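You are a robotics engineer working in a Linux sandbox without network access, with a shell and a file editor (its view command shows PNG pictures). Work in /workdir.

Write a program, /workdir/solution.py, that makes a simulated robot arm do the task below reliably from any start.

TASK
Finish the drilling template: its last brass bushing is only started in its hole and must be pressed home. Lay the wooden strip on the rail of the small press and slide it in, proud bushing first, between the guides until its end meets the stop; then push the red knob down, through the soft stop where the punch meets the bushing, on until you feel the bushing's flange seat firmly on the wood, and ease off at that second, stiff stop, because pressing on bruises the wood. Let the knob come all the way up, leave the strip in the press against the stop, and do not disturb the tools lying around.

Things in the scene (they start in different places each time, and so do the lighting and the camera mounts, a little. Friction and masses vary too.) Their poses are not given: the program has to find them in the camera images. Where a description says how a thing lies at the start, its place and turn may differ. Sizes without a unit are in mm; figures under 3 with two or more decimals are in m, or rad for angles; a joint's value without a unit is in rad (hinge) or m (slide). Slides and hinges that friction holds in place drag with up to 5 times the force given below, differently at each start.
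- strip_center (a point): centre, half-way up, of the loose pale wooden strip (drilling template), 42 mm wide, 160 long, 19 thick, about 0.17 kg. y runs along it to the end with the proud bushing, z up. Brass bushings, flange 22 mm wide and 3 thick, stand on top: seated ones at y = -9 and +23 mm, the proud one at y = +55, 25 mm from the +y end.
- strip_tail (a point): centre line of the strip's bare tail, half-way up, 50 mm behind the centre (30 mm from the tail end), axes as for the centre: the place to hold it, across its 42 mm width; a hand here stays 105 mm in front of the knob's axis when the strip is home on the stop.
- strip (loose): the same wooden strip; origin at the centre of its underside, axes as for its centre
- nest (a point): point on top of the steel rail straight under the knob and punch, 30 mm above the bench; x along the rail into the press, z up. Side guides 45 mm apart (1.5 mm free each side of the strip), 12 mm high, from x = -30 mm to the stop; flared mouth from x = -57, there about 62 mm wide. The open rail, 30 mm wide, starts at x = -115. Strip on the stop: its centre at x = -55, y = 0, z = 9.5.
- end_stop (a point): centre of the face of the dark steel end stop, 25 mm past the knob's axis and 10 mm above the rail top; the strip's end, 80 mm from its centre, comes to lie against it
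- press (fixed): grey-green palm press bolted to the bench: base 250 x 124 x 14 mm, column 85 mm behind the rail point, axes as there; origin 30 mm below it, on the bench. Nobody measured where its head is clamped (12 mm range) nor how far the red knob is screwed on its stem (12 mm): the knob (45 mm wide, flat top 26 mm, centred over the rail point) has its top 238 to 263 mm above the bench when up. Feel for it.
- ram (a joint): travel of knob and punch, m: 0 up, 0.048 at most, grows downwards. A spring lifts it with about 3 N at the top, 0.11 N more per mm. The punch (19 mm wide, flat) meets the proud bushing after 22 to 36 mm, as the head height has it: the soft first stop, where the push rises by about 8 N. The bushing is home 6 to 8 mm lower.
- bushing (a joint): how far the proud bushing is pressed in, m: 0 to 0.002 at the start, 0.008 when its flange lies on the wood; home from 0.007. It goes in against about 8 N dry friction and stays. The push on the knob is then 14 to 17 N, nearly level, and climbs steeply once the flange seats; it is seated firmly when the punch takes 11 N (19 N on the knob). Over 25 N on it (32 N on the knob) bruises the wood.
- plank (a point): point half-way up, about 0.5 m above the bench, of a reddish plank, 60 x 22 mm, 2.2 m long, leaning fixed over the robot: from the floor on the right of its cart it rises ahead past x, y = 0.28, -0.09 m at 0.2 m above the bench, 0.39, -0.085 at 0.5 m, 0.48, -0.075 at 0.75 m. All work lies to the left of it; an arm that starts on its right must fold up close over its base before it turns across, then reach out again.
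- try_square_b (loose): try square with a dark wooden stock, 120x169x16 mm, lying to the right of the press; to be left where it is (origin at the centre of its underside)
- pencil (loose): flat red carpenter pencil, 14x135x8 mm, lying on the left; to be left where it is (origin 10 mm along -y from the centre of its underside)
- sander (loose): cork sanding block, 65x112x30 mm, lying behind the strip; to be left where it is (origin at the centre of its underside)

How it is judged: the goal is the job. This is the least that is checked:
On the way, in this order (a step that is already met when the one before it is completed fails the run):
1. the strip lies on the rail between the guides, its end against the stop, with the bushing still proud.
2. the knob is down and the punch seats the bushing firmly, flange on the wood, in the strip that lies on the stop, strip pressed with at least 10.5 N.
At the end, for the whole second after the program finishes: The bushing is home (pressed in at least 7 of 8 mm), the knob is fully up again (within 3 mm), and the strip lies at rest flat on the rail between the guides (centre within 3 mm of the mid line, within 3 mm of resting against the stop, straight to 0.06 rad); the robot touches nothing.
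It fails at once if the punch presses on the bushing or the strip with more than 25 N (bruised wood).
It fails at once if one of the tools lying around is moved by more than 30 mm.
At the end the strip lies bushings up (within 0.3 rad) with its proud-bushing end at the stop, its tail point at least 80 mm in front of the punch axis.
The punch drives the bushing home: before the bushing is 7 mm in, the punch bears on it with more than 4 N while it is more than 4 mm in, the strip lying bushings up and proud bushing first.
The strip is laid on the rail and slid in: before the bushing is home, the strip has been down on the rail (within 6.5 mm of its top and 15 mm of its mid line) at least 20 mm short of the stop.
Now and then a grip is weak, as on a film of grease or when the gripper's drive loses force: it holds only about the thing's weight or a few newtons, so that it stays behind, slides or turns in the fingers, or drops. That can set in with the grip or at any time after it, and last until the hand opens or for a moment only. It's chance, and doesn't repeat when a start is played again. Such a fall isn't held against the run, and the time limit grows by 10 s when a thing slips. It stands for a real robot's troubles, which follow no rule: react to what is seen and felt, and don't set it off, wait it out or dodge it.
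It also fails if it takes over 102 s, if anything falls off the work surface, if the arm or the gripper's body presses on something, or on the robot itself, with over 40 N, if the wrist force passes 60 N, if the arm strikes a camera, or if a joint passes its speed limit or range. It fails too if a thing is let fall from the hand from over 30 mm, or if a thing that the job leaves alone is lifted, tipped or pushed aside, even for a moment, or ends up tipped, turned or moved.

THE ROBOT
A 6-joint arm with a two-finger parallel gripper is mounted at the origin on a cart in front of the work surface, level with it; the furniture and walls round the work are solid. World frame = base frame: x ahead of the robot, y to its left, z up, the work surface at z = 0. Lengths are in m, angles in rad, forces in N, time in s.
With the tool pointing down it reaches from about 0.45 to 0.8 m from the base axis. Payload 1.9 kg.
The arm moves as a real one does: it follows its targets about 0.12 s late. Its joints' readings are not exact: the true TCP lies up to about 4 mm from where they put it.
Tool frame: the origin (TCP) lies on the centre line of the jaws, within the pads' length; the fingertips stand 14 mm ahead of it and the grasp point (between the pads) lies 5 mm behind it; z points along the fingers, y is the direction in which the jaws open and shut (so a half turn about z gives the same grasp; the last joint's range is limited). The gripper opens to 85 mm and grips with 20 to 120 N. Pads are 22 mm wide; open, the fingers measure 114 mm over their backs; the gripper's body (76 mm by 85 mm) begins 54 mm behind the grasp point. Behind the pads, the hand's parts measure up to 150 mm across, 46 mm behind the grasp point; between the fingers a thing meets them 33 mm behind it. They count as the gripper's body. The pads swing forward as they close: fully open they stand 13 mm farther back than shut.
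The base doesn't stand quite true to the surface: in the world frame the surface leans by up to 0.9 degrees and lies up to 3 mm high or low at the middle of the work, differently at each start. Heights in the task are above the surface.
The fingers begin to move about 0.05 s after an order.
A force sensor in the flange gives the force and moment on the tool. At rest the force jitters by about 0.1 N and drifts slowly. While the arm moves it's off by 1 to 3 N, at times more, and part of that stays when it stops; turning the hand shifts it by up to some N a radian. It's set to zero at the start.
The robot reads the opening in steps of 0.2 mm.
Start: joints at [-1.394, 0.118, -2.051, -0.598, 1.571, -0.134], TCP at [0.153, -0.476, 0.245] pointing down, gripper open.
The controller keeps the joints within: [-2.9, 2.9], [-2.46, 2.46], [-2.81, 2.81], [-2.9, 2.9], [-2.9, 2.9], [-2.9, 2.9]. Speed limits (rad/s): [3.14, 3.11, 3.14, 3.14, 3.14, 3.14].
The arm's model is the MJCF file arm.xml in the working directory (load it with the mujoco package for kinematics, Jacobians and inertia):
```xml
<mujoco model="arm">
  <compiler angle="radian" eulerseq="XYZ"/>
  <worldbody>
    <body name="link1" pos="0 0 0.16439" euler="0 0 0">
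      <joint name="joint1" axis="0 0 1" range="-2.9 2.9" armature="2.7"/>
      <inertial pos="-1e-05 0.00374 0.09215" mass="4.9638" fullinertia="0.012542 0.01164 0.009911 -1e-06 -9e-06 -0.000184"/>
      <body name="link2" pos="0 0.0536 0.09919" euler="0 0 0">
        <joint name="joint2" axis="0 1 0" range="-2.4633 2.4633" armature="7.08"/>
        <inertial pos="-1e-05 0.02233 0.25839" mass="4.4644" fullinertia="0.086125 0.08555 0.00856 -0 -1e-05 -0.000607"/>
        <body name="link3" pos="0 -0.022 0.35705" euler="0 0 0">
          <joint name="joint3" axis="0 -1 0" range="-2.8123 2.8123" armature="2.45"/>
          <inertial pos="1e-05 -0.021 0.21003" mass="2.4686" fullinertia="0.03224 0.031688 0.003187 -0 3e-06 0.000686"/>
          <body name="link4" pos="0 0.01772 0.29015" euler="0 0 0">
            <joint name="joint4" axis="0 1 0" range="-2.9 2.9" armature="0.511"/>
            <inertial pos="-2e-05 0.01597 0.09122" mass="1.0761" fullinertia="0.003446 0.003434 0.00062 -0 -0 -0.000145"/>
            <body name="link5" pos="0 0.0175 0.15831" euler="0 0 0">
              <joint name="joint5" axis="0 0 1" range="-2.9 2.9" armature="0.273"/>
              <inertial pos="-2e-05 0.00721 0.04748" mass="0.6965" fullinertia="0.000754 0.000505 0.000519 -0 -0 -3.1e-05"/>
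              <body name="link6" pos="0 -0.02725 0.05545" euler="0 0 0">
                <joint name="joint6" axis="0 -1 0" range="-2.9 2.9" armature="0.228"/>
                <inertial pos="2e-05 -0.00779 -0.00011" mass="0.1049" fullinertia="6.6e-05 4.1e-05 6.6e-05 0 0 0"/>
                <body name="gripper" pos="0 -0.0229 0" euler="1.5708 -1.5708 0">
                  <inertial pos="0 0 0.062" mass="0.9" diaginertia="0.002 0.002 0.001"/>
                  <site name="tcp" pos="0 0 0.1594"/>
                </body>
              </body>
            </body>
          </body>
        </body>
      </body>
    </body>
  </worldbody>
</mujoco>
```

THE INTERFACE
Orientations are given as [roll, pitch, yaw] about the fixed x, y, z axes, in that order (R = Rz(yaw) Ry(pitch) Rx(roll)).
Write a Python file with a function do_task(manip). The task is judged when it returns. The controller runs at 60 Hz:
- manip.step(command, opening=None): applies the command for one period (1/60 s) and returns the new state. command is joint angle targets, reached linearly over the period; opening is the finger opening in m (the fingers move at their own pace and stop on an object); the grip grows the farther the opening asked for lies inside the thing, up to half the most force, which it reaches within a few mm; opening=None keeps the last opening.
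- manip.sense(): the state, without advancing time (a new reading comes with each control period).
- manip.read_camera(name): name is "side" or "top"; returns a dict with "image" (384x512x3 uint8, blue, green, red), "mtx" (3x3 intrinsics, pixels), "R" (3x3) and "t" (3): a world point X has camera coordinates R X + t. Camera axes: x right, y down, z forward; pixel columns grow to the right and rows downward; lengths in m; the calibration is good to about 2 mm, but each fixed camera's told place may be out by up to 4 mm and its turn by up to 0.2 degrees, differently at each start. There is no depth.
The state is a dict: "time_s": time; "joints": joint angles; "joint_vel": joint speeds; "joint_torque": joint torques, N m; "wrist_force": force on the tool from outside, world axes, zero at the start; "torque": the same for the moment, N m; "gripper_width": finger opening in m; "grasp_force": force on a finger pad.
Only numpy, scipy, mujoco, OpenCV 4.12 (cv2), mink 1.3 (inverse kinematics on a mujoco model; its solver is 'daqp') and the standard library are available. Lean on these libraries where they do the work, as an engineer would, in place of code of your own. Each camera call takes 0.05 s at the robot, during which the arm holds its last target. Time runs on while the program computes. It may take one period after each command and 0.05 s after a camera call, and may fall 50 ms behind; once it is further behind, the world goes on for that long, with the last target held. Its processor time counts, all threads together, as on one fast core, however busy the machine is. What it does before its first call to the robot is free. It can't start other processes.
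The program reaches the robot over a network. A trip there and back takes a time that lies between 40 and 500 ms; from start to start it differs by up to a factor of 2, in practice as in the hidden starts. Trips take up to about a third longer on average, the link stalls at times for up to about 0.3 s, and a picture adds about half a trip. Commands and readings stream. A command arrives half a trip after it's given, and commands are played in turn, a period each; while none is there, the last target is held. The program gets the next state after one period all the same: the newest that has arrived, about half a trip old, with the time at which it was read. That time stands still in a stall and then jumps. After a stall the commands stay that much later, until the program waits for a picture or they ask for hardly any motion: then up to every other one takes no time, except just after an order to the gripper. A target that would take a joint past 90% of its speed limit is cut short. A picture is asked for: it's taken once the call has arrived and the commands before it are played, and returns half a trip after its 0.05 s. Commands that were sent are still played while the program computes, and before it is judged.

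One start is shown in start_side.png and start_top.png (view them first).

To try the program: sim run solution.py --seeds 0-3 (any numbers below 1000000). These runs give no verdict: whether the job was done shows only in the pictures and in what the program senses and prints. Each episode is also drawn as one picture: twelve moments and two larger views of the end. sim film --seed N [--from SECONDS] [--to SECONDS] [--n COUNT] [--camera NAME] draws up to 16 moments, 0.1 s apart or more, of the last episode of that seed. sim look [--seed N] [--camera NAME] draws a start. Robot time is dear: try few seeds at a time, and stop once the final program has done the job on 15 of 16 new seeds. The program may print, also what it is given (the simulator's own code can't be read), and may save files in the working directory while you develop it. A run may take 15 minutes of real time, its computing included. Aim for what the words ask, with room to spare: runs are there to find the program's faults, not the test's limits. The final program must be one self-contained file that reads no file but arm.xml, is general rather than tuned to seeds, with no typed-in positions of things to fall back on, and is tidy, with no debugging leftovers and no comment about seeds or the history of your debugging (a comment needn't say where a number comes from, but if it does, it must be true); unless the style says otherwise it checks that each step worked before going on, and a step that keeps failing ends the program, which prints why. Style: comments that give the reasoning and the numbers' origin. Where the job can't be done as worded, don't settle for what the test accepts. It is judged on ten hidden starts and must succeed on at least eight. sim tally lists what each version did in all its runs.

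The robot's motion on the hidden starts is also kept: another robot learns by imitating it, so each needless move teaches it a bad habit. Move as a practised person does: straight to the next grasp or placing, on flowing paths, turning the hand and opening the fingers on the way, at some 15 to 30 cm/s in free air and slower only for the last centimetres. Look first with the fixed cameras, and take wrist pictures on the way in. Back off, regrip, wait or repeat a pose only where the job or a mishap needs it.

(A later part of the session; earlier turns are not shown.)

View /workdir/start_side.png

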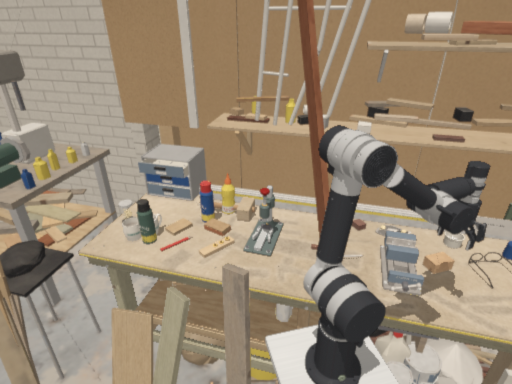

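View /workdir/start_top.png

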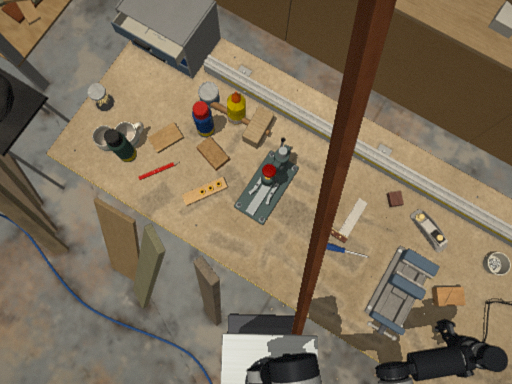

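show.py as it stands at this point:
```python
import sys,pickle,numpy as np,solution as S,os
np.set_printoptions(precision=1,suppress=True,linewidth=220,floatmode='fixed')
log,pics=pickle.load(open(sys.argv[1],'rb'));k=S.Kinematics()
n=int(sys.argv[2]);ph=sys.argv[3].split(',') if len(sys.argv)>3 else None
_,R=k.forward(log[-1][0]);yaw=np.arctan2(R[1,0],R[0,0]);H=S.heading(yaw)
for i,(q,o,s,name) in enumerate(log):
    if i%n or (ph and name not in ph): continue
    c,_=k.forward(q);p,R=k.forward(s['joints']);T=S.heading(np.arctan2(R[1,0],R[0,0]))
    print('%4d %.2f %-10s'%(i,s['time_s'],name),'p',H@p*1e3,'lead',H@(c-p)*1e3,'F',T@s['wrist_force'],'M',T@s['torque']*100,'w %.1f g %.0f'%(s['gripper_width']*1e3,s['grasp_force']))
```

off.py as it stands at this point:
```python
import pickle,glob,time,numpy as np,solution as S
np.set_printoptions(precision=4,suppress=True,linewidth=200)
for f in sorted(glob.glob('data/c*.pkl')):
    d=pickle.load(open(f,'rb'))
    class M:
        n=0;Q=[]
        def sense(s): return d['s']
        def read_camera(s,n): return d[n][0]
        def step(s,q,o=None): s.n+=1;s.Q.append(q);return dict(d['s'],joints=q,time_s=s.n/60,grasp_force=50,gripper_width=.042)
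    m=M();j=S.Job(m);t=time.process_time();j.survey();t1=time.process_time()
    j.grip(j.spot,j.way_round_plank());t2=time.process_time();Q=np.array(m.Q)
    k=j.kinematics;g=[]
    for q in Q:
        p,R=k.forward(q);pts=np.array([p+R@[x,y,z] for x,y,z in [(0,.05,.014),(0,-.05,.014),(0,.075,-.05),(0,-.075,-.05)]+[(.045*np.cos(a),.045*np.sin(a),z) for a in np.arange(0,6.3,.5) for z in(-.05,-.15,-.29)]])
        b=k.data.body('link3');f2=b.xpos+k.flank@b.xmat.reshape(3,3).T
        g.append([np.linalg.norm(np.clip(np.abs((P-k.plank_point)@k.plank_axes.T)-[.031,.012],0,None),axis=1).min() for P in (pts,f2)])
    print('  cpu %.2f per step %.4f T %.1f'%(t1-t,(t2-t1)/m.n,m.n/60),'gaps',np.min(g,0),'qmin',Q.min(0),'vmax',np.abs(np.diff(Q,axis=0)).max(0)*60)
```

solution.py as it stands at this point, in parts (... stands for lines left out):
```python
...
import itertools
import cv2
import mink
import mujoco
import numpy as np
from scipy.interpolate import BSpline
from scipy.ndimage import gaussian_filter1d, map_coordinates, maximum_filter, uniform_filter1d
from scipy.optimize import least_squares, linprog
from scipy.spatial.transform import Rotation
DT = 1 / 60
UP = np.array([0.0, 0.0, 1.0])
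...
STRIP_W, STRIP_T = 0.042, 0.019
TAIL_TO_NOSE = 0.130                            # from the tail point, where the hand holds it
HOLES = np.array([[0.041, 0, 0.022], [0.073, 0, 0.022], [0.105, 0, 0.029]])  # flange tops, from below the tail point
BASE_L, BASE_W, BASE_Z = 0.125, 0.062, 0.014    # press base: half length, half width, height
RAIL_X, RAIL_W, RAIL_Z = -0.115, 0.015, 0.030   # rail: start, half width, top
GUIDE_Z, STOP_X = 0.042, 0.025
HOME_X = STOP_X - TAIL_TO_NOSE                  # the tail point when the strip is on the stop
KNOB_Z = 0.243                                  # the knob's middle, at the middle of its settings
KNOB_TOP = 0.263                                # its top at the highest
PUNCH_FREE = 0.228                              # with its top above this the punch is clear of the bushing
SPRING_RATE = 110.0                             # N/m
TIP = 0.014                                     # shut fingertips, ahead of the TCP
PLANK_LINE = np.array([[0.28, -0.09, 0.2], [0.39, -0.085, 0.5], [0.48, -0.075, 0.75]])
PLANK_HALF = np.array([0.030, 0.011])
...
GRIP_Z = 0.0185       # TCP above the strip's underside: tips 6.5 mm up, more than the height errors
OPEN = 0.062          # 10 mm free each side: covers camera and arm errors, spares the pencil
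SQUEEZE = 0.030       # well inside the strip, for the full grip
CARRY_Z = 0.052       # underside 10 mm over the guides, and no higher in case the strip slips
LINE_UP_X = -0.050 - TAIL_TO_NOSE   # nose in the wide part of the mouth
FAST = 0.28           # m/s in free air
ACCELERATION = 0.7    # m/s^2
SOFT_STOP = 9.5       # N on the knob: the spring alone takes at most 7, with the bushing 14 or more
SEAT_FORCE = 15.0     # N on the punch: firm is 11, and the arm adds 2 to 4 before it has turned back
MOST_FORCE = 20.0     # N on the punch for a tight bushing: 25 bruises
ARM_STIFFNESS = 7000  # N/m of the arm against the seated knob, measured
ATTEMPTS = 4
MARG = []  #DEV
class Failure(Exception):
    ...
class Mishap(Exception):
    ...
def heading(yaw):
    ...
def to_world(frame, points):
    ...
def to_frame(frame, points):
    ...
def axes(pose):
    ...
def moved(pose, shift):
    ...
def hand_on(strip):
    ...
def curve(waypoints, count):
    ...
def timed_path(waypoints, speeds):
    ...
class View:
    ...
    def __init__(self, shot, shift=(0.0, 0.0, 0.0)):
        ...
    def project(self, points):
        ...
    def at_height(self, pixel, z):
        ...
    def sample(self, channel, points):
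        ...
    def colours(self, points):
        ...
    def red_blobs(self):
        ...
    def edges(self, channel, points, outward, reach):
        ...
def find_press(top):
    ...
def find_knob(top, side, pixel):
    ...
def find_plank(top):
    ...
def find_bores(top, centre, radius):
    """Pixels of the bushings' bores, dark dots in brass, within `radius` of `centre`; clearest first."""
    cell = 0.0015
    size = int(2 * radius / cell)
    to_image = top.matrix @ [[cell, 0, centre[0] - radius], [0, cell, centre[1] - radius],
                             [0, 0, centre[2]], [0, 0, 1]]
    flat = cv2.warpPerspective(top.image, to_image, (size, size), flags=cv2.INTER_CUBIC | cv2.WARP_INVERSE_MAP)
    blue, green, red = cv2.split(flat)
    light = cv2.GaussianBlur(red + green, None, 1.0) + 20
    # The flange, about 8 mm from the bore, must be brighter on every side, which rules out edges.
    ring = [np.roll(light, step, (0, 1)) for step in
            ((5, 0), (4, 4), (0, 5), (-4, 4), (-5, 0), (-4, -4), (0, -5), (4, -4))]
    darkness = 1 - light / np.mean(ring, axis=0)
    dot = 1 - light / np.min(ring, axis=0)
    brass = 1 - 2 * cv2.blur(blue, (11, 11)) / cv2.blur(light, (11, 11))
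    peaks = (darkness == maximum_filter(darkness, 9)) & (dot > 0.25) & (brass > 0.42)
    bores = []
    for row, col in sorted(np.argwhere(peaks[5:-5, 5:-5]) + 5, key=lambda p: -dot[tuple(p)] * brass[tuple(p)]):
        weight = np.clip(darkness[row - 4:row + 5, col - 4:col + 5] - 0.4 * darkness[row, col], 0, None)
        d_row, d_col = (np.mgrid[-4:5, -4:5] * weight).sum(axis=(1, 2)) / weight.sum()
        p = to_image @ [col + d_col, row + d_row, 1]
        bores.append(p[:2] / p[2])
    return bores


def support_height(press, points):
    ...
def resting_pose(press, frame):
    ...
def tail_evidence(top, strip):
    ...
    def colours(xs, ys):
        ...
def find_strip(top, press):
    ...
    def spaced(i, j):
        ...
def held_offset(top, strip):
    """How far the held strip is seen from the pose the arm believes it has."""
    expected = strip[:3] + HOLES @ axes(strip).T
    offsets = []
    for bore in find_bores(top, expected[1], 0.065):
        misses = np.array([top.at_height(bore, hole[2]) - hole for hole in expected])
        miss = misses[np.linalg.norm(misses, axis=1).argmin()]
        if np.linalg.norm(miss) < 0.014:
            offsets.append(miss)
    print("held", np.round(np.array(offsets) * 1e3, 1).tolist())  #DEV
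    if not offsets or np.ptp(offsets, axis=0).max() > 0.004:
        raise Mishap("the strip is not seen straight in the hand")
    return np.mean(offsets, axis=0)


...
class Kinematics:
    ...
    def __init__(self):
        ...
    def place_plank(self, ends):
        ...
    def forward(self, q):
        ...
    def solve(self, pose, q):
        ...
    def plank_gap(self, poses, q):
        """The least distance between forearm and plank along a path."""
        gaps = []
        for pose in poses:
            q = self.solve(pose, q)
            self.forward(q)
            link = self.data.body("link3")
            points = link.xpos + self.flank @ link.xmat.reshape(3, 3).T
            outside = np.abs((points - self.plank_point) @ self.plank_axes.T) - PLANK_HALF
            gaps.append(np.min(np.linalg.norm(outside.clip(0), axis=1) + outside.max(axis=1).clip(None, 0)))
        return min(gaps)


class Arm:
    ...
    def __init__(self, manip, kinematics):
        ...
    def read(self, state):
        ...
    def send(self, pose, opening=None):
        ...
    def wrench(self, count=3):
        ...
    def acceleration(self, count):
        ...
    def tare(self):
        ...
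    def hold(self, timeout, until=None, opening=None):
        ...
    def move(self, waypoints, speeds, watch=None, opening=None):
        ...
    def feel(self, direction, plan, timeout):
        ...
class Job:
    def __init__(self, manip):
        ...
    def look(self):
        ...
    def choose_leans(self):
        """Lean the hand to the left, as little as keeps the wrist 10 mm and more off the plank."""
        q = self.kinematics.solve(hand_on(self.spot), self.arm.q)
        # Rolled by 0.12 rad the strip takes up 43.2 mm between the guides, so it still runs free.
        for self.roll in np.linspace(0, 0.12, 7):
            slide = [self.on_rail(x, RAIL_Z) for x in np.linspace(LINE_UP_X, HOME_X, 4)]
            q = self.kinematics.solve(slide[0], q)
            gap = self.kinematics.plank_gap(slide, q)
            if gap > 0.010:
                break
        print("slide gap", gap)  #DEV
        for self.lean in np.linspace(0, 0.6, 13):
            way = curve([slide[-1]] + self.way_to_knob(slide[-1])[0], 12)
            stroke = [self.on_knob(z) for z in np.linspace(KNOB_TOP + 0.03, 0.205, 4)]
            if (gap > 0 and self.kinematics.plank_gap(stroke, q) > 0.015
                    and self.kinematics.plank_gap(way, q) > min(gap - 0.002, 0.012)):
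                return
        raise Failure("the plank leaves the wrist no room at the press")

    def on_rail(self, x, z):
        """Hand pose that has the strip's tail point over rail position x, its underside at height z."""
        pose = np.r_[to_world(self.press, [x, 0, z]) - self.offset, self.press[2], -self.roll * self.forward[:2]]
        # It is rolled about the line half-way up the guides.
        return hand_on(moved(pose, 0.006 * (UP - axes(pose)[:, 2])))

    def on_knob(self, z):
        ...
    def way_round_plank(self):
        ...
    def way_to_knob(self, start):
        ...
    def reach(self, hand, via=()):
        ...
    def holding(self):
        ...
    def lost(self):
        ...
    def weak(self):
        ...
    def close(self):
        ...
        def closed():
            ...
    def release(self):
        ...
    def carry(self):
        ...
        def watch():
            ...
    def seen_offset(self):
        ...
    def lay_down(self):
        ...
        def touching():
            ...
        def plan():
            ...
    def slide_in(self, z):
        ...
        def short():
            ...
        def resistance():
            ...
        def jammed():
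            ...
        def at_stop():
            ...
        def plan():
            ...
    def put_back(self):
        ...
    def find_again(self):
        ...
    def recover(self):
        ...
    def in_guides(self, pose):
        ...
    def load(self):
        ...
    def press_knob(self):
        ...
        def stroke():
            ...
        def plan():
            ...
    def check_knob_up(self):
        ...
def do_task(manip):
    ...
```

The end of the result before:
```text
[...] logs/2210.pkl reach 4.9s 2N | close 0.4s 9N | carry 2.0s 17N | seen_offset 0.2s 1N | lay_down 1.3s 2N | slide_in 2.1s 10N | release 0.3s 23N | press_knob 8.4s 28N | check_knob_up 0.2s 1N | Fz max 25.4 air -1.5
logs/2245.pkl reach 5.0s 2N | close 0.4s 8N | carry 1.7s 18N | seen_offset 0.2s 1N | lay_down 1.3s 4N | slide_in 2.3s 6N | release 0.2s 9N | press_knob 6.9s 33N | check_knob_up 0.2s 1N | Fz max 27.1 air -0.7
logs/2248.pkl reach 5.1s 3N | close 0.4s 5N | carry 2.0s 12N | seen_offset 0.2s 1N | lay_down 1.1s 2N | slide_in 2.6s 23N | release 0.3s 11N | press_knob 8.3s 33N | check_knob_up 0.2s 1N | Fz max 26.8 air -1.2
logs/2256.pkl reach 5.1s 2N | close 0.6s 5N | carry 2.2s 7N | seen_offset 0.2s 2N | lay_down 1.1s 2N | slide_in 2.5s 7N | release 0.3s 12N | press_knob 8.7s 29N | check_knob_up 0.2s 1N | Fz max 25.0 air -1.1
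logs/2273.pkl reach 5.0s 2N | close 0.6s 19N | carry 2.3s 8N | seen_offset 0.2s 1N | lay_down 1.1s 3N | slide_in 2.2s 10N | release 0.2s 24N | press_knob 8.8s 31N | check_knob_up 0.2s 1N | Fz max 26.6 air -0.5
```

```bash
cd /workdir; python3 show.py logs/2248.pkl 6 lay_down,slide_in | tail -n +8| cut -c1-130; cat > hv.py <<'E'
from solution import *
import pickle,glob
k=Kinematics();out=[]
for f in sorted(glob.glob('logs/*')):
    log,pics=pickle.load(open(f,'rb'));n,i,c=pics[2];v=View(c);p,R=k.forward(log[i][2]['joints']);ce=p+R[:,0]*.07
    u=v.project(ce).astype(int);S=9;im=cv2.resize(c['image'][u[1]-25:u[1]+25,u[0]-25:u[0]+25],None,fx=S,fy=S,interpolation=cv2.INTER_CUBIC)
    for b in find_bores(v,ce,.065): cv2.circle(im,tuple(((b-u+25.5)*S).astype(int)),2,(0,0,255),-1)
    out.append(im)
cv2.imwrite('a.png',np.vstack([np.hstack(out[:4]),np.hstack(out[4:8])]))
j=Job.__new__(Job);j.kinematics=k;j.offset=np.zeros(3);k.place_plank(PLANK_LINE[[0,1]]+[0,.002,0])
for y in(-.04,-.025,-.01):
  for yaw in(-.22,-.35,-.5):
    r=[]
    for x in(.56,.6,.63,.66,.7):
        j.press=np.array([x,y,yaw]);j.forward,j.left,_=heading(yaw);g=[]
        for j.roll in(0,.12,.2): g.append(k.plank_gap([j.on_rail(t,RAIL_Z) for t in np.linspace(LINE_UP_X,HOME_X,4)],np.array([0,.7,-2,-1.1,1.57,.3]))*1e3)
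        r.append('%4.0f%4.0f%4.0f'%tuple(g))
    print(y,yaw,' |'.join(r))
E
python3 hv.py
```

View /workdir/a.png

```text
 504 9.11 lay_down   p [355.4 322.7  52.8] lead [ 0.2  0.2 -2.3] F [-1.5 -1.4 -1.3] M [ 2.2  5.2 -7.0] w 40.8 g 61
 510 9.21 lay_down   p [355.7 322.9  52.3] lead [-0.1  0.0 -2.4] F [-1.4 -1.3 -1.1] M [ 1.9  4.9 -8.0] w 40.8 g 61
 516 9.31 lay_down   p [355.7 322.9  51.1] lead [-0.0  0.0 -2.0] F [-1.6 -1.2 -1.2] M [ 2.3  5.6 -7.1] w 40.8 g 61
 522 9.41 lay_down   p [355.6 322.8  50.2] lead [ 0.1  0.1 -2.1] F [-1.5 -0.9 -0.9] M [ 2.3  0.4 -6.2] w 40.8 g 61
 528 9.51 slide_in   p [355.7 322.9  49.6] lead [-0.0  0.1 -2.1] F [-2.0 -1.0  0.8] M [-4.2 -1.8 -8.4] w 40.8 g 61
 534 9.62 slide_in   p [355.8 322.9  48.8] lead [ 1.0 -0.0 -0.8] F [-2.3 -1.3  3.0] M [-7.6 -7.3 -8.9] w 40.8 g 61
 540 9.72 slide_in   p [355.7 322.9  48.0] lead [ 6.7 -0.0  1.0] F [-2.9 -0.7  5.6] M [ -6.7 -14.3  -8.4] w 40.8 g 61
 546 9.82 slide_in   p [356.1 322.8  48.0] lead [13.3  0.0  1.6] F [-3.7 -1.1  5.0] M [-7.7 -5.9 -8.2] w 40.8 g 62
 552 9.91 slide_in   p [359.5 322.7  48.2] lead [16.9  0.2  1.8] F [-3.7 -1.1  4.9] M [-5.1 -4.2 -9.3] w 40.8 g 61
 558 10.02 slide_in   p [367.0 322.8  49.1] lead [16.3 -0.0  1.1] F [-2.1 -0.7  1.7] M [-1.2  0.5 -7.4] w 40.8 g 61
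 564 10.11 slide_in   p [373.7 322.8  50.0] lead [16.7 -0.0  0.4] F [-2.9  0.5 -1.4] M [40.8 22.7 14.4] w 40.8 g 60
 570 10.21 slide_in   p [380.0 323.2  50.2] lead [17.4 -0.5  0.4] F [-1.8  0.9 -0.5] M [51.1  3.3 25.3] w 40.8 g 60
 576 10.30 slide_in   p [387.0 323.3  50.7] lead [17.4 -0.6 -0.0] F [-2.1  1.4 -1.6] M [50.4 15.7 21.7] w 40.8 g 60
 582 10.41 slide_in   p [394.6 323.2  50.7] lead [16.7 -0.5  0.0] F [-2.8  2.2 -1.8] M [61.2 18.3 30.6] w 40.8 g 60
 588 10.43 slide_in   p [396.4 323.2  50.7] lead [22.0 -0.6  0.1] F [-2.8  2.5 -1.8] M [63.3 17.6 30.5] w 40.8 g 60
 594 10.62 slide_in   p [408.4 323.1  50.9] lead [16.2 -0.5 -0.1] F [-2.4  2.6 -2.0] M [75.6 17.9 39.1] w 40.8 g 60
 600 10.72 slide_in   p [412.2 323.0  50.7] lead [14.4 -0.3  0.1] F [-3.7  3.4 -2.0] M [85.8 25.6 45.4] w 40.8 g 60
 606 10.81 slide_in   p [417.7 322.9  50.7] lead [ 8.9 -0.3  0.1] F [-2.7  3.0 -2.0] M [85.7 24.5 46.0] w 40.8 g 60
 612 10.91 slide_in   p [424.0 322.9  50.9] lead [ 2.7 -0.3 -0.1] F [-2.2  3.0 -1.9] M [88.4 20.3 46.2] w 40.8 g 60
 618 11.02 slide_in   p [426.5 322.9  50.9] lead [ 0.8 -0.3 -0.1] F [-3.2  3.8 -1.5] M [101.9  24.0  55.9] w 40.8 g 59
 624 11.10 slide_in   p [426.5 322.8  50.8] lead [ 1.4 -0.2 -0.0] F [-2.5  4.1 -1.4] M [100.0  14.6  56.9] w 40.8 g 59
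 630 11.12 slide_in   p [426.5 322.8  50.8] lead [ 1.7 -0.2 -0.0] F [-2.8  3.9 -1.5] M [98.4 19.4 54.0] w 40.8 g 60
 636 11.12 slide_in   p [426.5 322.8  50.8] lead [ 1.8 -0.2 -0.0] F [-2.8  3.9 -1.5] M [98.4 19.4 54.0] w 40.8 g 60
 642 11.42 slide_in   p [427.7 322.8  50.8] lead [ 1.0 -0.2  0.0] F [-3.1  4.2 -1.6] M [102.1  27.6  56.5] w 40.8 g 59
 648 11.51 slide_in   p [427.7 322.8  50.8] lead [ 1.5 -0.2  0.0] F [-3.0  3.9 -1.7] M [100.0  25.9  55.2] w 40.8 g 59
 654 11.62 slide_in   p [427.9 322.9  50.8] lead [ 1.6 -0.3 -0.0] F [-2.9  3.7 -1.4] M [94.2 26.3 50.9] w 40.8 g 60
 660 11.71 slide_in   p [428.2 322.8  50.9] lead [ 1.5 -0.2 -0.1] F [-3.1  3.9 -1.7] M [100.0  27.8  55.3] w 40.8 g 60
 666 11.81 slide_in   p [428.7 322.8  50.8] lead [ 1.4 -0.2  0.0] F [-3.2  4.4 -1.7] M [104.2  27.8  57.6] w 40.8 g 59
 672 11.91 slide_in   p [428.8 322.7  50.6] lead [ 1.6 -0.1  0.2] F [-4.6  4.1 -1.7] M [100.7  57.8  58.8] w 40.8 g 59
 678 12.02 slide_in   p [428.9 322.7  50.4] lead [ 1.7 -0.1  0.4] F [-6.3  4.0 -1.5] M [96.1 82.1 58.2] w 40.8 g 59
-0.04 -0.22   12  -3 -11 |   3 -10 -11 |  -4 -11 -11 | -11 -11 -11 | -11 -11  -7
-0.04 -0.35    4 -10  -4 |  -4 -11  -5 | -10 -11  -5 | -11 -11  -4 | -11  -8   1
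-0.04 -0.5   -5  -6   3 | -11  -8   2 | -11  -7   2 | -11  -7   3 | -11   1  10
-0.025 -0.22    3 -11  -2 |  -4 -11  -3 | -11 -11  -3 | -11 -11  -2 | -11  -8   1
-0.025 -0.35   -4  -5   5 | -11  -6   5 | -11  -6   4 | -11  -5   5 | -11   0  10
-0.025 -0.5  -11   3  12 | -11   2  12 | -11   2  12 | -11   2  12 |  -4  10  19
-0.01 -0.22   -4  -3   8 | -11  -4   7 | -11  -4   7 | -11  -4   7 | -11  -2   8
-0.01 -0.35  -10   4  14 | -11   4  14 | -11   3  14 | -11   4  14 |  -6   7  19
-0.01 -0.5   -2  12  21 |  -3  12  20 |  -3  12  21 |  -3  12  21 |   2  19  28
```

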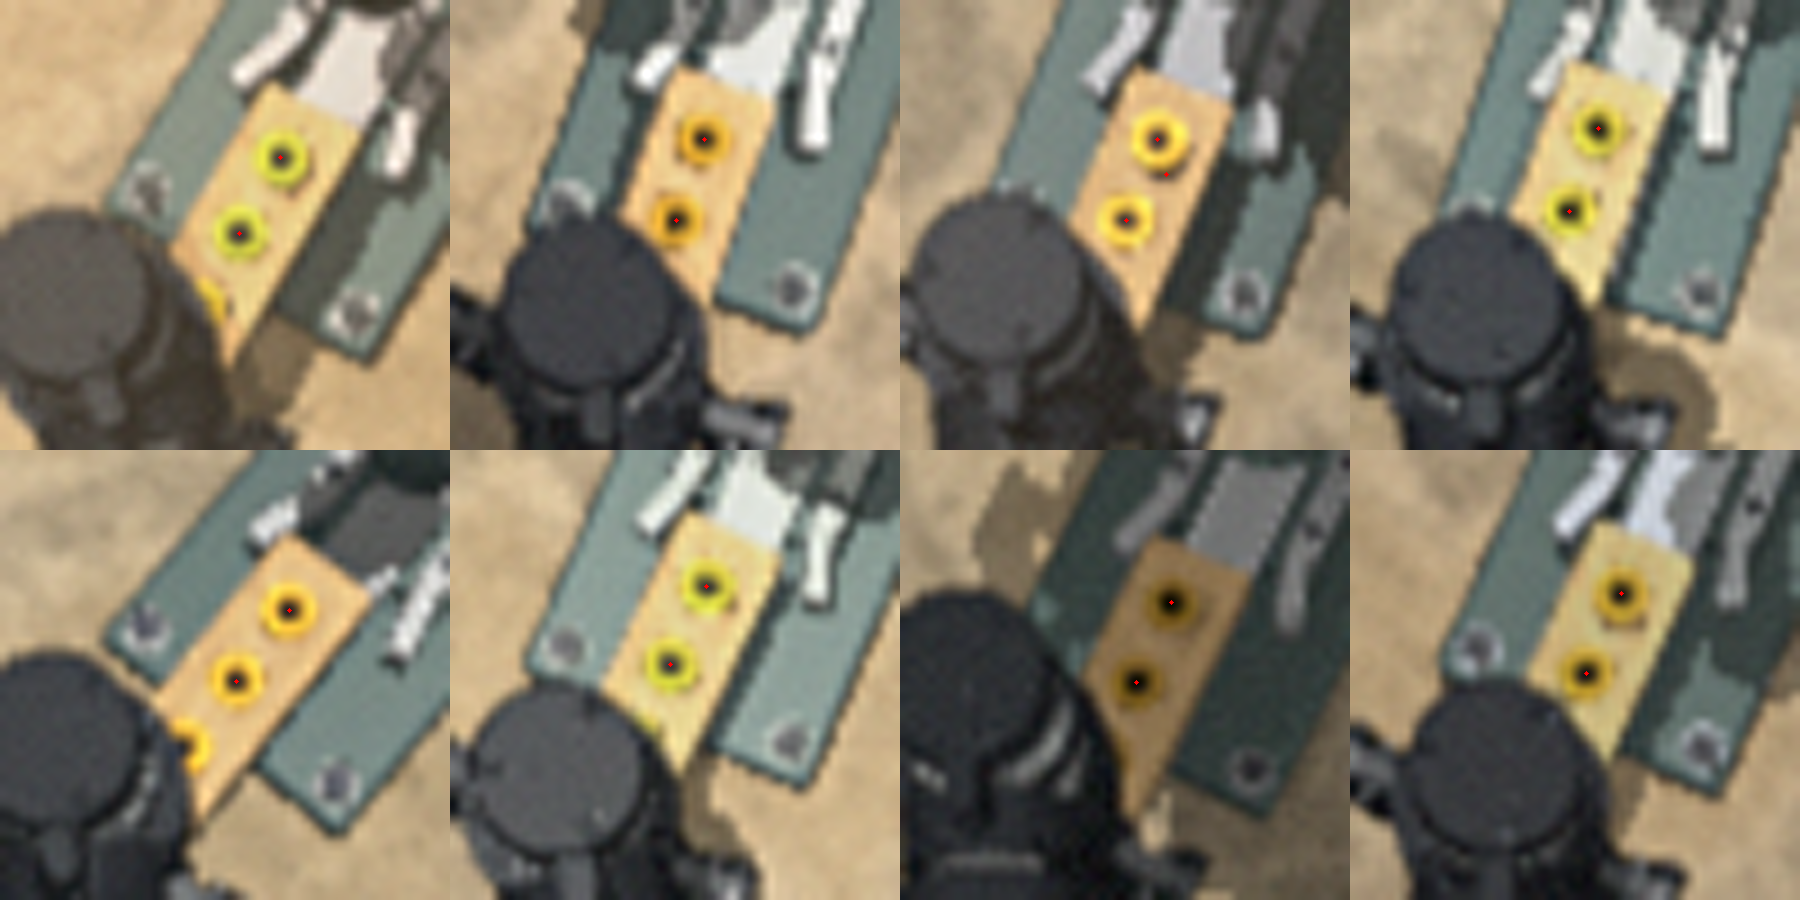

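```bash
cd /workdir; python3 - <<'E'
s=open('solution.py').read()
def rep(a,b):
    global s
    assert s.count(a)==1,a
    s=s.replace(a,b)
rep('''    peaks = (darkness == maximum_filter(darkness, 9)) & (dot > 0.25) & (brass > 0.42)
    bores = []
    for row, col in sorted(np.argwhere(peaks[5:-5, 5:-5]) + 5, key=lambda p: -dot[tuple(p)] * brass[tuple(p)]):
''','''    clarity = dot * brass * ((darkness == maximum_filter(darkness, 9)) & (dot > 0.25) & (brass > 0.42))
    # Bores are 32 mm apart: a fainter dot much nearer than that is the shadow of a flange.
    peaks = (clarity > 0) & (clarity == maximum_filter(clarity, 25))
    bores = []
    for row, col in sorted(np.argwhere(peaks[5:-5, 5:-5]) + 5, key=lambda p: -clarity[tuple(p)]):
''')
rep('''    if not offsets or np.ptp(offsets, axis=0).max() > 0.004:
        raise Mishap("the strip is not seen straight in the hand")
    return np.mean(offsets, axis=0)
''','''    if not offsets:
        raise Mishap("the strip is not seen in the hand")
    # A bore half hidden by the hand is misplaced: keep those that agree with the clearest.
    return np.mean([offset for offset in offsets if np.linalg.norm(offset - offsets[0]) < 0.003], axis=0)
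''')
rep('''            outside = np.abs((points - self.plank_point) @ self.plank_axes.T) - PLANK_HALF
''','''            edgewise, leftwards = self.plank_axes @ (points - self.plank_point).T
            # A flank that lies to the right of the plank is not clear of it, so only one side counts.
            outside = np.c_[np.abs(edgewise), leftwards] - PLANK_HALF
''')
rep('''        # Rolled by 0.12 rad the strip takes up 43.2 mm between the guides, so it still runs free.
        for self.roll in np.linspace(0, 0.12, 7):''','''        # Rolled by 0.2 rad the strip takes up 44 of the 45 mm between the guides, so it still runs.
        for self.roll in np.linspace(0, 0.2, 11):''')
rep('''        # It is rolled about the line half-way up the guides.
        return hand_on(moved(pose, 0.006 * (UP - axes(pose)[:, 2])))''','''        # Rolled, it stays centred half-way up the guides and rides on the rail's left edge.
        return hand_on(moved(pose, 0.006 * (UP - axes(pose)[:, 2]) + RAIL_W * self.roll * UP))''')
rep("np.linspace(0, 0.6, 13)","np.linspace(0, 0.65, 14)")
open('solution.py','w').write(s)
E
python3 hv.py; python3 off.py 2>&1 | tail -3; sed -n 1,75p solution.py; sed -n '/^class Job/,$p' solution.py
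```

```text
-0.04 -0.22    2  -8 -10 | -30 -23 -12 | -30 -22 -12 | -30 -21 -11 | -29 -17  -7
-0.04 -0.35   -4 -14  -4 | -30 -15  -5 | -29 -15  -5 | -27 -14  -4 | -21  -8   1
-0.04 -0.5  -13  -6   3 | -22  -8   2 | -21  -7   2 | -19  -7   3 | -12   1  10
-0.025 -0.22   -1 -11  -2 | -29 -13  -3 | -27 -13  -3 | -27 -12  -2 | -23  -8  -1
-0.025 -0.35   -7  -5   5 | -21  -6   5 | -21  -6   4 | -19  -5   5 | -14   0  10
-0.025 -0.5  -11   3  12 | -12   2  12 | -12   2  12 | -11   2  12 |  -4  10  19
-0.01 -0.22   -4  -3   8 | -20  -4   7 | -20  -4   7 | -18  -4   7 | -14  -2   8
-0.01 -0.35  -10   4  14 | -12   4  14 | -12   3  14 | -11   4  14 |  -6   6  18
-0.01 -0.5   -2  12  21 |  -3  12  21 |  -3  11  21 |  -3  11  21 |   2  19  28
    m=M();j=S.Job(m);t=time.process_time();j.survey();t1=time.process_time()
                                           ^^^^^^^^
AttributeError: 'Job' object has no attribute 'survey'
"""Press the drilling template's last bushing home.

Plan: find press, strip and plank in the fixed cameras; fold the arm past the plank and take the
strip by its tail; look once more with the strip in hand, which cancels the camera's and the arm's
errors; lay it on the rail and slide it to the stop by feel; push the knob down with the shut
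fingers until the flange seats; let it up.

Readings arrive up to about 0.8 s after the command that caused them. So wherever something stiff
may be met, the command may lead the last measured position only by a little, which bounds the
force whatever the delay.

A pose is [x, y, z, yaw, lean_x, lean_y]: a heading, then a tilt (rotation vector, world axes).
"""
import itertools

import cv2
import mink
import mujoco
import numpy as np
from scipy.interpolate import BSpline
from scipy.ndimage import gaussian_filter1d, map_coordinates, maximum_filter, uniform_filter1d
from scipy.optimize import least_squares, linprog
from scipy.spatial.transform import Rotation

DT = 1 / 60
UP = np.array([0.0, 0.0, 1.0])

# Sizes from the task description, in m.
STRIP_W, STRIP_T = 0.042, 0.019
TAIL_TO_NOSE = 0.130                            # from the tail point, where the hand holds it
HOLES = np.array([[0.041, 0, 0.022], [0.073, 0, 0.022], [0.105, 0, 0.029]])  # flange tops, from below the tail point
BASE_L, BASE_W, BASE_Z = 0.125, 0.062, 0.014    # press base: half length, half width, height
RAIL_X, RAIL_W, RAIL_Z = -0.115, 0.015, 0.030   # rail: start, half width, top
GUIDE_Z, STOP_X = 0.042, 0.025
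HOME_X = STOP_X - TAIL_TO_NOSE                  # the tail point when the strip is on the stop
KNOB_Z = 0.243                                  # the knob's middle, at the middle of its settings
KNOB_TOP = 0.263                                # its top at the highest
PUNCH_FREE = 0.228                              # with its top above this the punch is clear of the bushing
SPRING_RATE = 110.0                             # N/m
TIP = 0.014                                     # shut fingertips, ahead of the TCP
PLANK_LINE = np.array([[0.28, -0.09, 0.2], [0.39, -0.085, 0.5], [0.48, -0.075, 0.75]])
PLANK_HALF = np.array([0.030, 0.011])

# Choices.
GRIP_Z = 0.0185       # TCP above the strip's underside: tips 6.5 mm up, more than the height errors
OPEN = 0.062          # 10 mm free each side: covers camera and arm errors, spares the pencil
SQUEEZE = 0.030       # well inside the strip, for the full grip
CARRY_Z = 0.052       # underside 10 mm over the guides, and no higher in case the strip slips
LINE_UP_X = -0.050 - TAIL_TO_NOSE   # nose in the wide part of the mouth
FAST = 0.28           # m/s in free air
ACCELERATION = 0.7    # m/s^2
SOFT_STOP = 9.5       # N on the knob: the spring alone takes at most 7, with the bushing 14 or more
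SEAT_FORCE = 15.0     # N on the punch: firm is 11, and the arm adds 2 to 4 before it has turned back
MOST_FORCE = 20.0     # N on the punch for a tight bushing: 25 bruises
ARM_STIFFNESS = 7000  # N/m of the arm against the seated knob, measured
ATTEMPTS = 4
MARG = []  #DEV


class Failure(Exception):
    """The job cannot go on; the message says why."""


class Mishap(Exception):
    """The strip is not where the hand should have it; look and grip again."""


# ---------------------------------------------------------------- geometry

def heading(yaw):
    """Rows: along the heading, to its left, up."""
    c, s = np.cos(yaw), np.sin(yaw)
    return np.array([[c, s, 0], [-s, c, 0], [0, 0, 1]])


class Job:
    def __init__(self, manip):
        self.manip = manip
        self.kinematics = Kinematics()
        self.arm = Arm(manip, self.kinematics)

        shot, side = manip.read_camera("top"), View(manip.read_camera("side"))
        top = View(shot)
        self.press, pixel = find_press(top)
        self.forward, self.left, _ = heading(self.press[2])
        self.knob, self.knob_in_side = find_knob(top, side, pixel)
        # Where the cameras disagree about the knob, the truth is likely between them: shift the top one.
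        self.shift = self.knob - top.at_height(pixel, self.knob[2])
        self.press[:2] += self.shift[:2]
        top = View(shot, self.shift)
        self.kinematics.place_plank(find_plank(top))
        self.spot = find_strip(top, self.press)     # also a free, flat place to put it back after a slip
        self.offset = np.zeros(3)                   # where the camera sees the held strip, less where the arm has it
        self.grip_pose = None
        self.roll = self.lean = 0.0
        self.choose_leans()
        print("press", self.press, "knob", self.knob, "shift", self.shift, "strip", self.spot, "roll", self.roll, "lean", self.lean)  #DEV

    def look(self):
        top = View(self.manip.read_camera("top"), self.shift)
        self.arm.read(self.manip.sense())
        return top

    # -- poses and paths

    def choose_leans(self):
        """Lean the hand to the left, as little as keeps the wrist 10 mm and more off the plank."""
        q = self.kinematics.solve(hand_on(self.spot), self.arm.q)
        # Rolled by 0.2 rad the strip takes up 44 of the 45 mm between the guides, so it still runs.
        for self.roll in np.linspace(0, 0.2, 11):
            slide = [self.on_rail(x, RAIL_Z) for x in np.linspace(LINE_UP_X, HOME_X, 4)]
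            q = self.kinematics.solve(slide[0], q)
            gap = self.kinematics.plank_gap(slide, q)
            if gap > 0.010:
                break
        print("slide gap", gap)  #DEV
        for self.lean in np.linspace(0, 0.65, 14):
            way = curve([slide[-1]] + self.way_to_knob(slide[-1])[0], 12)
            stroke = [self.on_knob(z) for z in np.linspace(KNOB_TOP + 0.03, 0.205, 4)]
            if (gap > 0 and self.kinematics.plank_gap(stroke, q) > 0.015
                    and self.kinematics.plank_gap(way, q) > min(gap - 0.002, 0.012)):
                return
        raise Failure("the plank leaves the wrist no room at the press")

    def on_rail(self, x, z):
        """Hand pose that has the strip's tail point over rail position x, its underside at height z."""
        pose = np.r_[to_world(self.press, [x, 0, z]) - self.offset, self.press[2], -self.roll * self.forward[:2]]
        # Rolled, it stays centred half-way up the guides and rides on the rail's left edge.
        return hand_on(moved(pose, 0.006 * (UP - axes(pose)[:, 2]) + RAIL_W * self.roll * UP))

    def on_knob(self, z):
        """Hand pose that has the lowest edge of the shut fingertips on the knob's axis at height z."""
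        # Across the rail the held strip has shown how camera and arm disagree; along it the grip hides that.
        axis = self.knob - (self.offset @ self.left) * self.left
        pose = np.r_[axis[:2], z, self.press[2], -self.lean, 0]
        turn = axes(pose)
        # The two tips together are about 22 x 14 mm; leaning, they bear on their low corner.
        corner = -np.clip(turn[2, :2] / 0.05, -1, 1) * [0.009, 0.006]
        return moved(pose, -turn @ np.r_[corner, -TIP])

    def way_round_plank(self):
        """Waypoints that draw the hand in and up, to pass between the plank and the arm's own base."""
        if self.arm.pose[1] > 0:
            return []
        yaws = np.linspace(self.arm.pose[3], self.spot[3], 5)[1:]
        # Radius, bearing, height. At the fingertips' height the plank's near edge is 0.33 m from the base axis.
        return [np.r_[r * np.cos(a), r * np.sin(a), z, yaw, 0, 0]
                for (r, a, z), yaw in zip([(0.26, -0.95, 0.36), (0.225, -0.1, 0.40), (0.34, 0.5, 0.34)], yaws)]

    def way_to_knob(self, start):
        """Waypoints and speeds: up, over the knob's rim, and down through the free part of its travel."""
        over = self.on_knob(KNOB_TOP + 0.030)
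        way = [(np.r_[start[:2], over[2:]], FAST), (over, 0.15),
               (self.on_knob(KNOB_TOP - 0.005), 0.06), (self.on_knob(PUNCH_FREE), 0.04)]
        if start[2] < 0.1:      # straight up off the strip before leaning
            way = [(moved(start, 0.06 * UP), 0.2), (np.r_[start[:2], 0.16, over[3:]], FAST)] + way
        return tuple(map(list, zip(*way)))

    # -- taking the strip to the stop

    def reach(self, hand, via=()):
        """Come down on the strip's tail, setting the fingers on the way."""
        up = axes(hand)[:, 2]
        self.arm.move([*via, moved(hand, 0.11 * up), moved(hand, 0.03 * up), hand],
                      [FAST] * len(via) + [FAST, 0.15, 0.04], opening=lambda pose: OPEN)

    def holding(self):
        return abs(self.arm.state["gripper_width"] - STRIP_W) < 0.005

    def lost(self):
        return None if self.holding() else "the strip is not square between the fingers"

    def weak(self):
        return "the grip has no force" if self.arm.state["grasp_force"] < 15 else None

    def close(self):
        arm = self.arm
        arm.hold(0.08)      # the arm lags its commands by this much more than the fingers do
        met = []

        def closed():
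            if arm.state["gripper_width"] > OPEN - 0.003:
                arm.tare()
            elif arm.state["gripper_width"] < STRIP_W + 0.003:
                met.append(arm.state["time_s"])
            return bool(met) and (arm.state["grasp_force"] > 40 or met[-1] > met[0] + 0.3)

        arm.hold(2.5, closed, SQUEEZE)
        print("grip", arm.state["gripper_width"], arm.state["grasp_force"])  #DEV
        if self.lost() or self.weak():
            raise Mishap(self.lost() or self.weak())

    def release(self):
        arm = self.arm
        arm.hold(DT, opening=OPEN)
        if not arm.hold(2.5, lambda: arm.state["gripper_width"] > STRIP_W + 0.006):
            raise Failure("the fingers do not open")

    def carry(self):
        """Lift the strip and swing it to the mouth of the press, feeling for its weight."""
        arm = self.arm
        start, goal = arm.pose, self.on_rail(LINE_UP_X, CARRY_Z)
        # Its centre hangs 50 mm ahead of the hand: 0.083 N m, which goes when the nose sinks.
        usual, yaw, pitch = 0.083, arm.yaw, arm.pitch

        def watch():
            nonlocal usual, yaw, pitch
            if arm.position[2] > start[2] + 0.012:
                _, nose_down, twist = heading(arm.yaw) @ arm.wrench(9)[3:]
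                # Inertia of the hand (0.9 kg, 62 mm below the sensor) and the strip (0.17 kg, 170 mm).
                nose_down -= 0.085 * heading(arm.yaw)[0] @ arm.acceleration(9)
                # The sensor's offset turns with the hand, and tilting adds the hand's own weight.
                drift = 0.2 * abs(arm.yaw - yaw) + 1.5 * abs(arm.pitch - pitch)
                usual, yaw, pitch = usual + np.clip(nose_down - usual, -drift, drift), arm.yaw, arm.pitch
                MARG.append(nose_down - usual)  #DEV
                if nose_down < usual - 0.06:
                    return "the strip's nose has sunk"
                if abs(twist) > 0.25:
                    return "the strip has caught on something"
            return self.lost() or self.weak()

        lifted = np.r_[start[:2], max(goal[2], start[2] + 0.02), start[3:]]
        swung = np.r_[(0.8 * lifted + 0.2 * goal)[:2], lifted[2], (0.8 * lifted + 0.2 * goal)[3:]]
        arm.move([lifted, swung, goal], [0.15, 0.2, 0.2], watch)
        print('margin', min(MARG))  #DEV

    def seen_offset(self):
        """Look at the strip between the fingers: how far is it from where the arm has it?"""
        arm = self.arm
        arm.hold(0.2)       # the arm's lag; the picture waits for the commands by itself
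        top = self.look()
        hand = np.r_[arm.position, arm.yaw, arm.pose[4:]]
        return held_offset(top, moved(hand, -GRIP_Z * axes(hand)[:, 2]))

    def lay_down(self):
        """Lower the strip until the rail takes its weight; returns the height to slide it at."""
        arm = self.arm
        arm.tare()
        arm.move([self.on_rail(LINE_UP_X, RAIL_Z + 0.005)], 0.1, self.lost)
        rail = self.on_rail(LINE_UP_X, RAIL_Z)[2]

        def touching():
            # The rail pushes 65 to 130 mm ahead of the hand, so the moment tells sooner than the force.
            return arm.wrench()[2] > 2.5 or arm.wrench()[3:] @ self.left < -0.08

        def plan():
            above = arm.position[2] - rail
            if (touching() and above < 0.0065) or above < -0.007 or self.lost():
                return None
            return max(0.003 - arm.position[2], -rail - 0.002), 0.012

        if not arm.feel(-UP, plan, 8.0) or self.lost():
            raise Mishap(self.lost() or "the strip does not come down on the rail")
        print("laid", arm.position[2] - rail, arm.wrench())  #DEV
        # The touch is felt about 1 mm late. A strip that yields in the fingers gives none: trust the drawing.
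        return RAIL_Z + (arm.position[2] - rail + 0.001 if touching() else 0.0)

    def slide_in(self, z):
        """Slide the strip to the stop; tells whether the stop was felt where it should be."""
        arm = self.arm
        home = self.on_rail(HOME_X, z)[:3] @ self.forward

        def short():
            return home - arm.position @ self.forward

        def resistance():
            return -arm.wrench()[:3] @ self.forward

        def jammed():
            return "the strip jams in the guides" if resistance() > 15 and short() > 0.006 else None

        x = HOME_X - short()
        if x < HOME_X - 0.008:
            arm.move([self.on_rail(x + 0.003, z), self.on_rail(HOME_X - 0.004, z)], 0.07,
                     lambda: self.lost() or jammed())
        dragging = []       # the rail's friction and the sensor's offset, just before the stop

        def at_stop():
            return short() < 0.006 and resistance() > np.median(dragging[-20:] or [0.0]) + 4.0

        def plan():
            if short() > 0.006:
                dragging.append(resistance())
            if at_stop() or short() < -0.004 or self.lost() or jammed():
                return None
            return arm.position @ self.forward + 0.0018, 0.01

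        if not arm.feel(self.forward, plan, 8.0) or self.lost() or jammed():
            raise Mishap(self.lost() or "the strip jams in the guides")
        print("stop", -short(), at_stop(), arm.wrench())  #DEV
        felt = at_stop()
        # Take back the push, or the hand would spring forward as it lets go.
        arm.send(moved(arm.pose, self.forward * ((arm.position - arm.pose[:3]) @ self.forward) / 2))
        return felt

    # -- after a mishap

    def put_back(self):
        """Take the strip back to where it lay and set it down."""
        arm = self.arm
        hand = self.grip_pose = hand_on(self.spot)
        way = [np.r_[hand[:2], arm.pose[2], hand[3:]]]
        x, y, _ = to_frame(self.press, arm.pose[:3])
        if abs(y) < 0.02 and x > LINE_UP_X - 0.02:      # out of the mouth first
            out = self.on_rail(LINE_UP_X - 0.025, CARRY_Z)
            way = [np.r_[out[:2], arm.pose[2:]], out, np.r_[hand[:2], out[2], hand[3:]]]
        arm.move(way + [moved(hand, 0.012 * UP)], [0.15] * len(way) + [0.06], self.lost)
        arm.tare()
        # A sunken nose meets the bench first and is turned level by it, which takes up to about 8 N.
        arm.feel(-UP, lambda: None if arm.position[2] < hand[2] + 0.003 or arm.wrench()[2] > 12
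                 else (min(0.006 - arm.position[2], -hand[2]), 0.03), 4.0)

    def find_again(self):
        """Take the open hand out of the camera's way and find the strip."""
        arm = self.arm
        x, y, _ = to_frame(self.press, arm.pose[:3])
        places = [np.array([0.24, 0.14, 0.34, arm.pose[3], 0, 0])]      # folded over the base: hides nothing
        if abs(y) < 0.02 and x > RAIL_X - 0.04:                         # it lies in the press: a step aside will do
            places.insert(0, np.r_[to_world(self.press, [-0.14, 0.11, 0.18]), arm.pose[3], 0, 0])
        for place in places:
            rise = moved(arm.pose, 0.05 * UP)
            arm.move([rise, np.r_[rise[0], rise[1] + 0.04, max(0.17, rise[2]), place[3:]], place], FAST)
            arm.hold(0.1)
            try:
                return find_strip(self.look(), self.press)
            except Failure:
                if place is places[-1]:
                    raise

    def recover(self):
        """Let go in a safe place; returns the strip's pose, or None if it is ready between the fingers."""
        arm = self.arm
        if self.holding() and np.linalg.norm(arm.pose[:3] - self.grip_pose[:3]) > 0.003:
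            try:
                self.put_back()
            except Mishap as mishap:
                print(f"On the way back: {mishap}.")
        held = self.holding()
        self.release()
        if held and not self.in_guides(arm.pose):
            arm.move([self.grip_pose], 0.04)
            try:
                if abs(self.seen_offset() @ heading(arm.yaw)[0]) < 0.010:
                    return None
            except Mishap:
                pass
        return self.find_again()

    def in_guides(self, pose):
        """Whether a strip with its tail point here lies on the rail, nose between the guides."""
        x, y, _ = to_frame(self.press, pose[:3])
        return x > RAIL_X - 0.04 and abs(y) < 0.010 and abs(pose[3] - self.press[2]) < 0.1

    def load(self):
        """Get the strip to lie on the rail against the stop, with the fingers open."""
        arm = self.arm
        strip, via = self.spot, self.way_round_plank()
        for _ in range(ATTEMPTS):
            try:
                inside = strip is not None and self.in_guides(strip)
                if inside:
                    self.offset = (self.offset @ self.left) * self.left
                    self.reach(self.on_rail(to_frame(self.press, strip[:3])[0], RAIL_Z))
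                elif strip is not None:
                    if np.linalg.norm((strip[:3] - self.knob)[:2]) < 0.09:
                        raise Failure("the strip's tail lies too near the press's head for the hand")
                    self.reach(hand_on(strip), via)
                self.grip_pose, via = arm.pose, []
                self.close()
                if not inside:
                    self.carry()
                    # Strip and press in one camera's view: its own error and the arm's drop out.
                    self.offset = self.seen_offset()
                felt = self.slide_in(RAIL_Z + 0.001 if inside else self.lay_down())
                self.release()
                if felt:
                    return
                print("The stop was not felt; looking.")
                strip = self.find_again()
            except Mishap as mishap:
                print(f"Mishap: {mishap}.")
                strip = self.recover()
            print("now", strip, strip is not None and to_frame(self.press, strip[:3]), arm.state["time_s"])  #DEV
            if strip is not None and self.in_guides(strip) and to_frame(self.press, strip[:3])[0] > HOME_X - 0.002:
                return
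        raise Failure(f"the strip is not on the stop after {ATTEMPTS} tries")

    # -- pressing

    def press_knob(self):
        """Push the knob through the soft stop until the flange seats, then let it up."""
        arm = self.arm
        clear = arm.pose[2] + 0.05
        arm.move(*self.way_to_knob(arm.pose), opening=lambda pose: 0.0 if pose[2] > clear else None)
        air = self.on_knob(KNOB_TOP + 0.008)[2]
        first = max(i for i, row in enumerate(arm.trace) if row[2] > air)
        arm.zero = np.mean(arm.trace[first - 20:first], axis=0)[3:]
        delay = np.median(arm.lags) + 0.3       # allowing for a stall of the link
        lowest = self.on_knob(0.198)[2]         # the flange seats with the knob's top above 0.208

        def stroke():
            """Depth of the soft stop, travel past it, the punch's force, and the force it should reach."""
            rows = np.array(arm.trace[first:])
            depth, force = -rows[:, 2], uniform_filter1d(rows[:, 5] - arm.zero[2], 3)
            soft = depth[force < SOFT_STOP].max()
            # Measured from the spring's force just above the soft stop, the sensor's offset drops out.
            before = force[(depth <= soft) & (depth > soft - 0.005)]
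            punch = force - np.median(before) - 0.3 - SPRING_RATE * (depth - soft)
            sliding = punch[(depth > soft + 0.001) & (depth < soft + 0.005)]
            # A tight bushing needs more than usual to slide, and the seat must be told from that.
            goal = np.clip(np.median(sliding) + 3.0, SEAT_FORCE, MOST_FORCE) if len(sliding) else MOST_FORCE
            return soft, depth[-1] - soft, punch[-1], goal

        def plan():
            soft, _, punch, goal = stroke()
            if punch > goal or arm.position[2] < lowest:
                return None
            # The seat is 6 mm or more past the soft stop, and the arm yields 3 mm before the force matters.
            if -arm.pose[2] < soft + 0.0085:
                return soft + 0.009, 0.025
            # From there, so slowly that the commands still under way cannot add more force than is missing.
            return np.inf, min(goal + 2.0 - punch, 7.0) / (ARM_STIFFNESS * delay)

        finished = arm.feel(-UP, plan, 30.0)
        _, travel, punch, goal = stroke()
        print("pressed", stroke(), "delay", delay, arm.wrench())  #DEV
        arm.move([moved(arm.pose, 0.01 * UP), self.on_knob(KNOB_TOP + 0.030)], [0.03, 0.12])
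        if not finished or punch < goal:
            raise Failure("the punch met no firm stop")
        if travel < 0.005:
            raise Failure(f"the bushing stuck after {travel * 1000:.1f} mm at {punch:.0f} N; more would bruise the wood")

    def check_knob_up(self):
        """The side camera should see the knob as high as at the start; a pixel there is about 5 mm."""
        self.arm.hold(0.2)
        if self.knob_in_side is None:
            return
        for pixel in View(self.manip.read_camera("side")).red_blobs():
            across, down = pixel - self.knob_in_side
            print("knob", across, down) if abs(across) < 2 else None  #DEV
            if abs(across) < 2 and 1 < down < 12:
                raise Failure("the knob has not come all the way up")


def do_task(manip):
    try:
        job = Job(manip)
        job.load()
        job.press_knob()
        job.check_knob_up()
        print("The bushing is seated and the strip lies on the stop.")
    except Failure as failure:
        print(f"Stopped: {failure}.")
```

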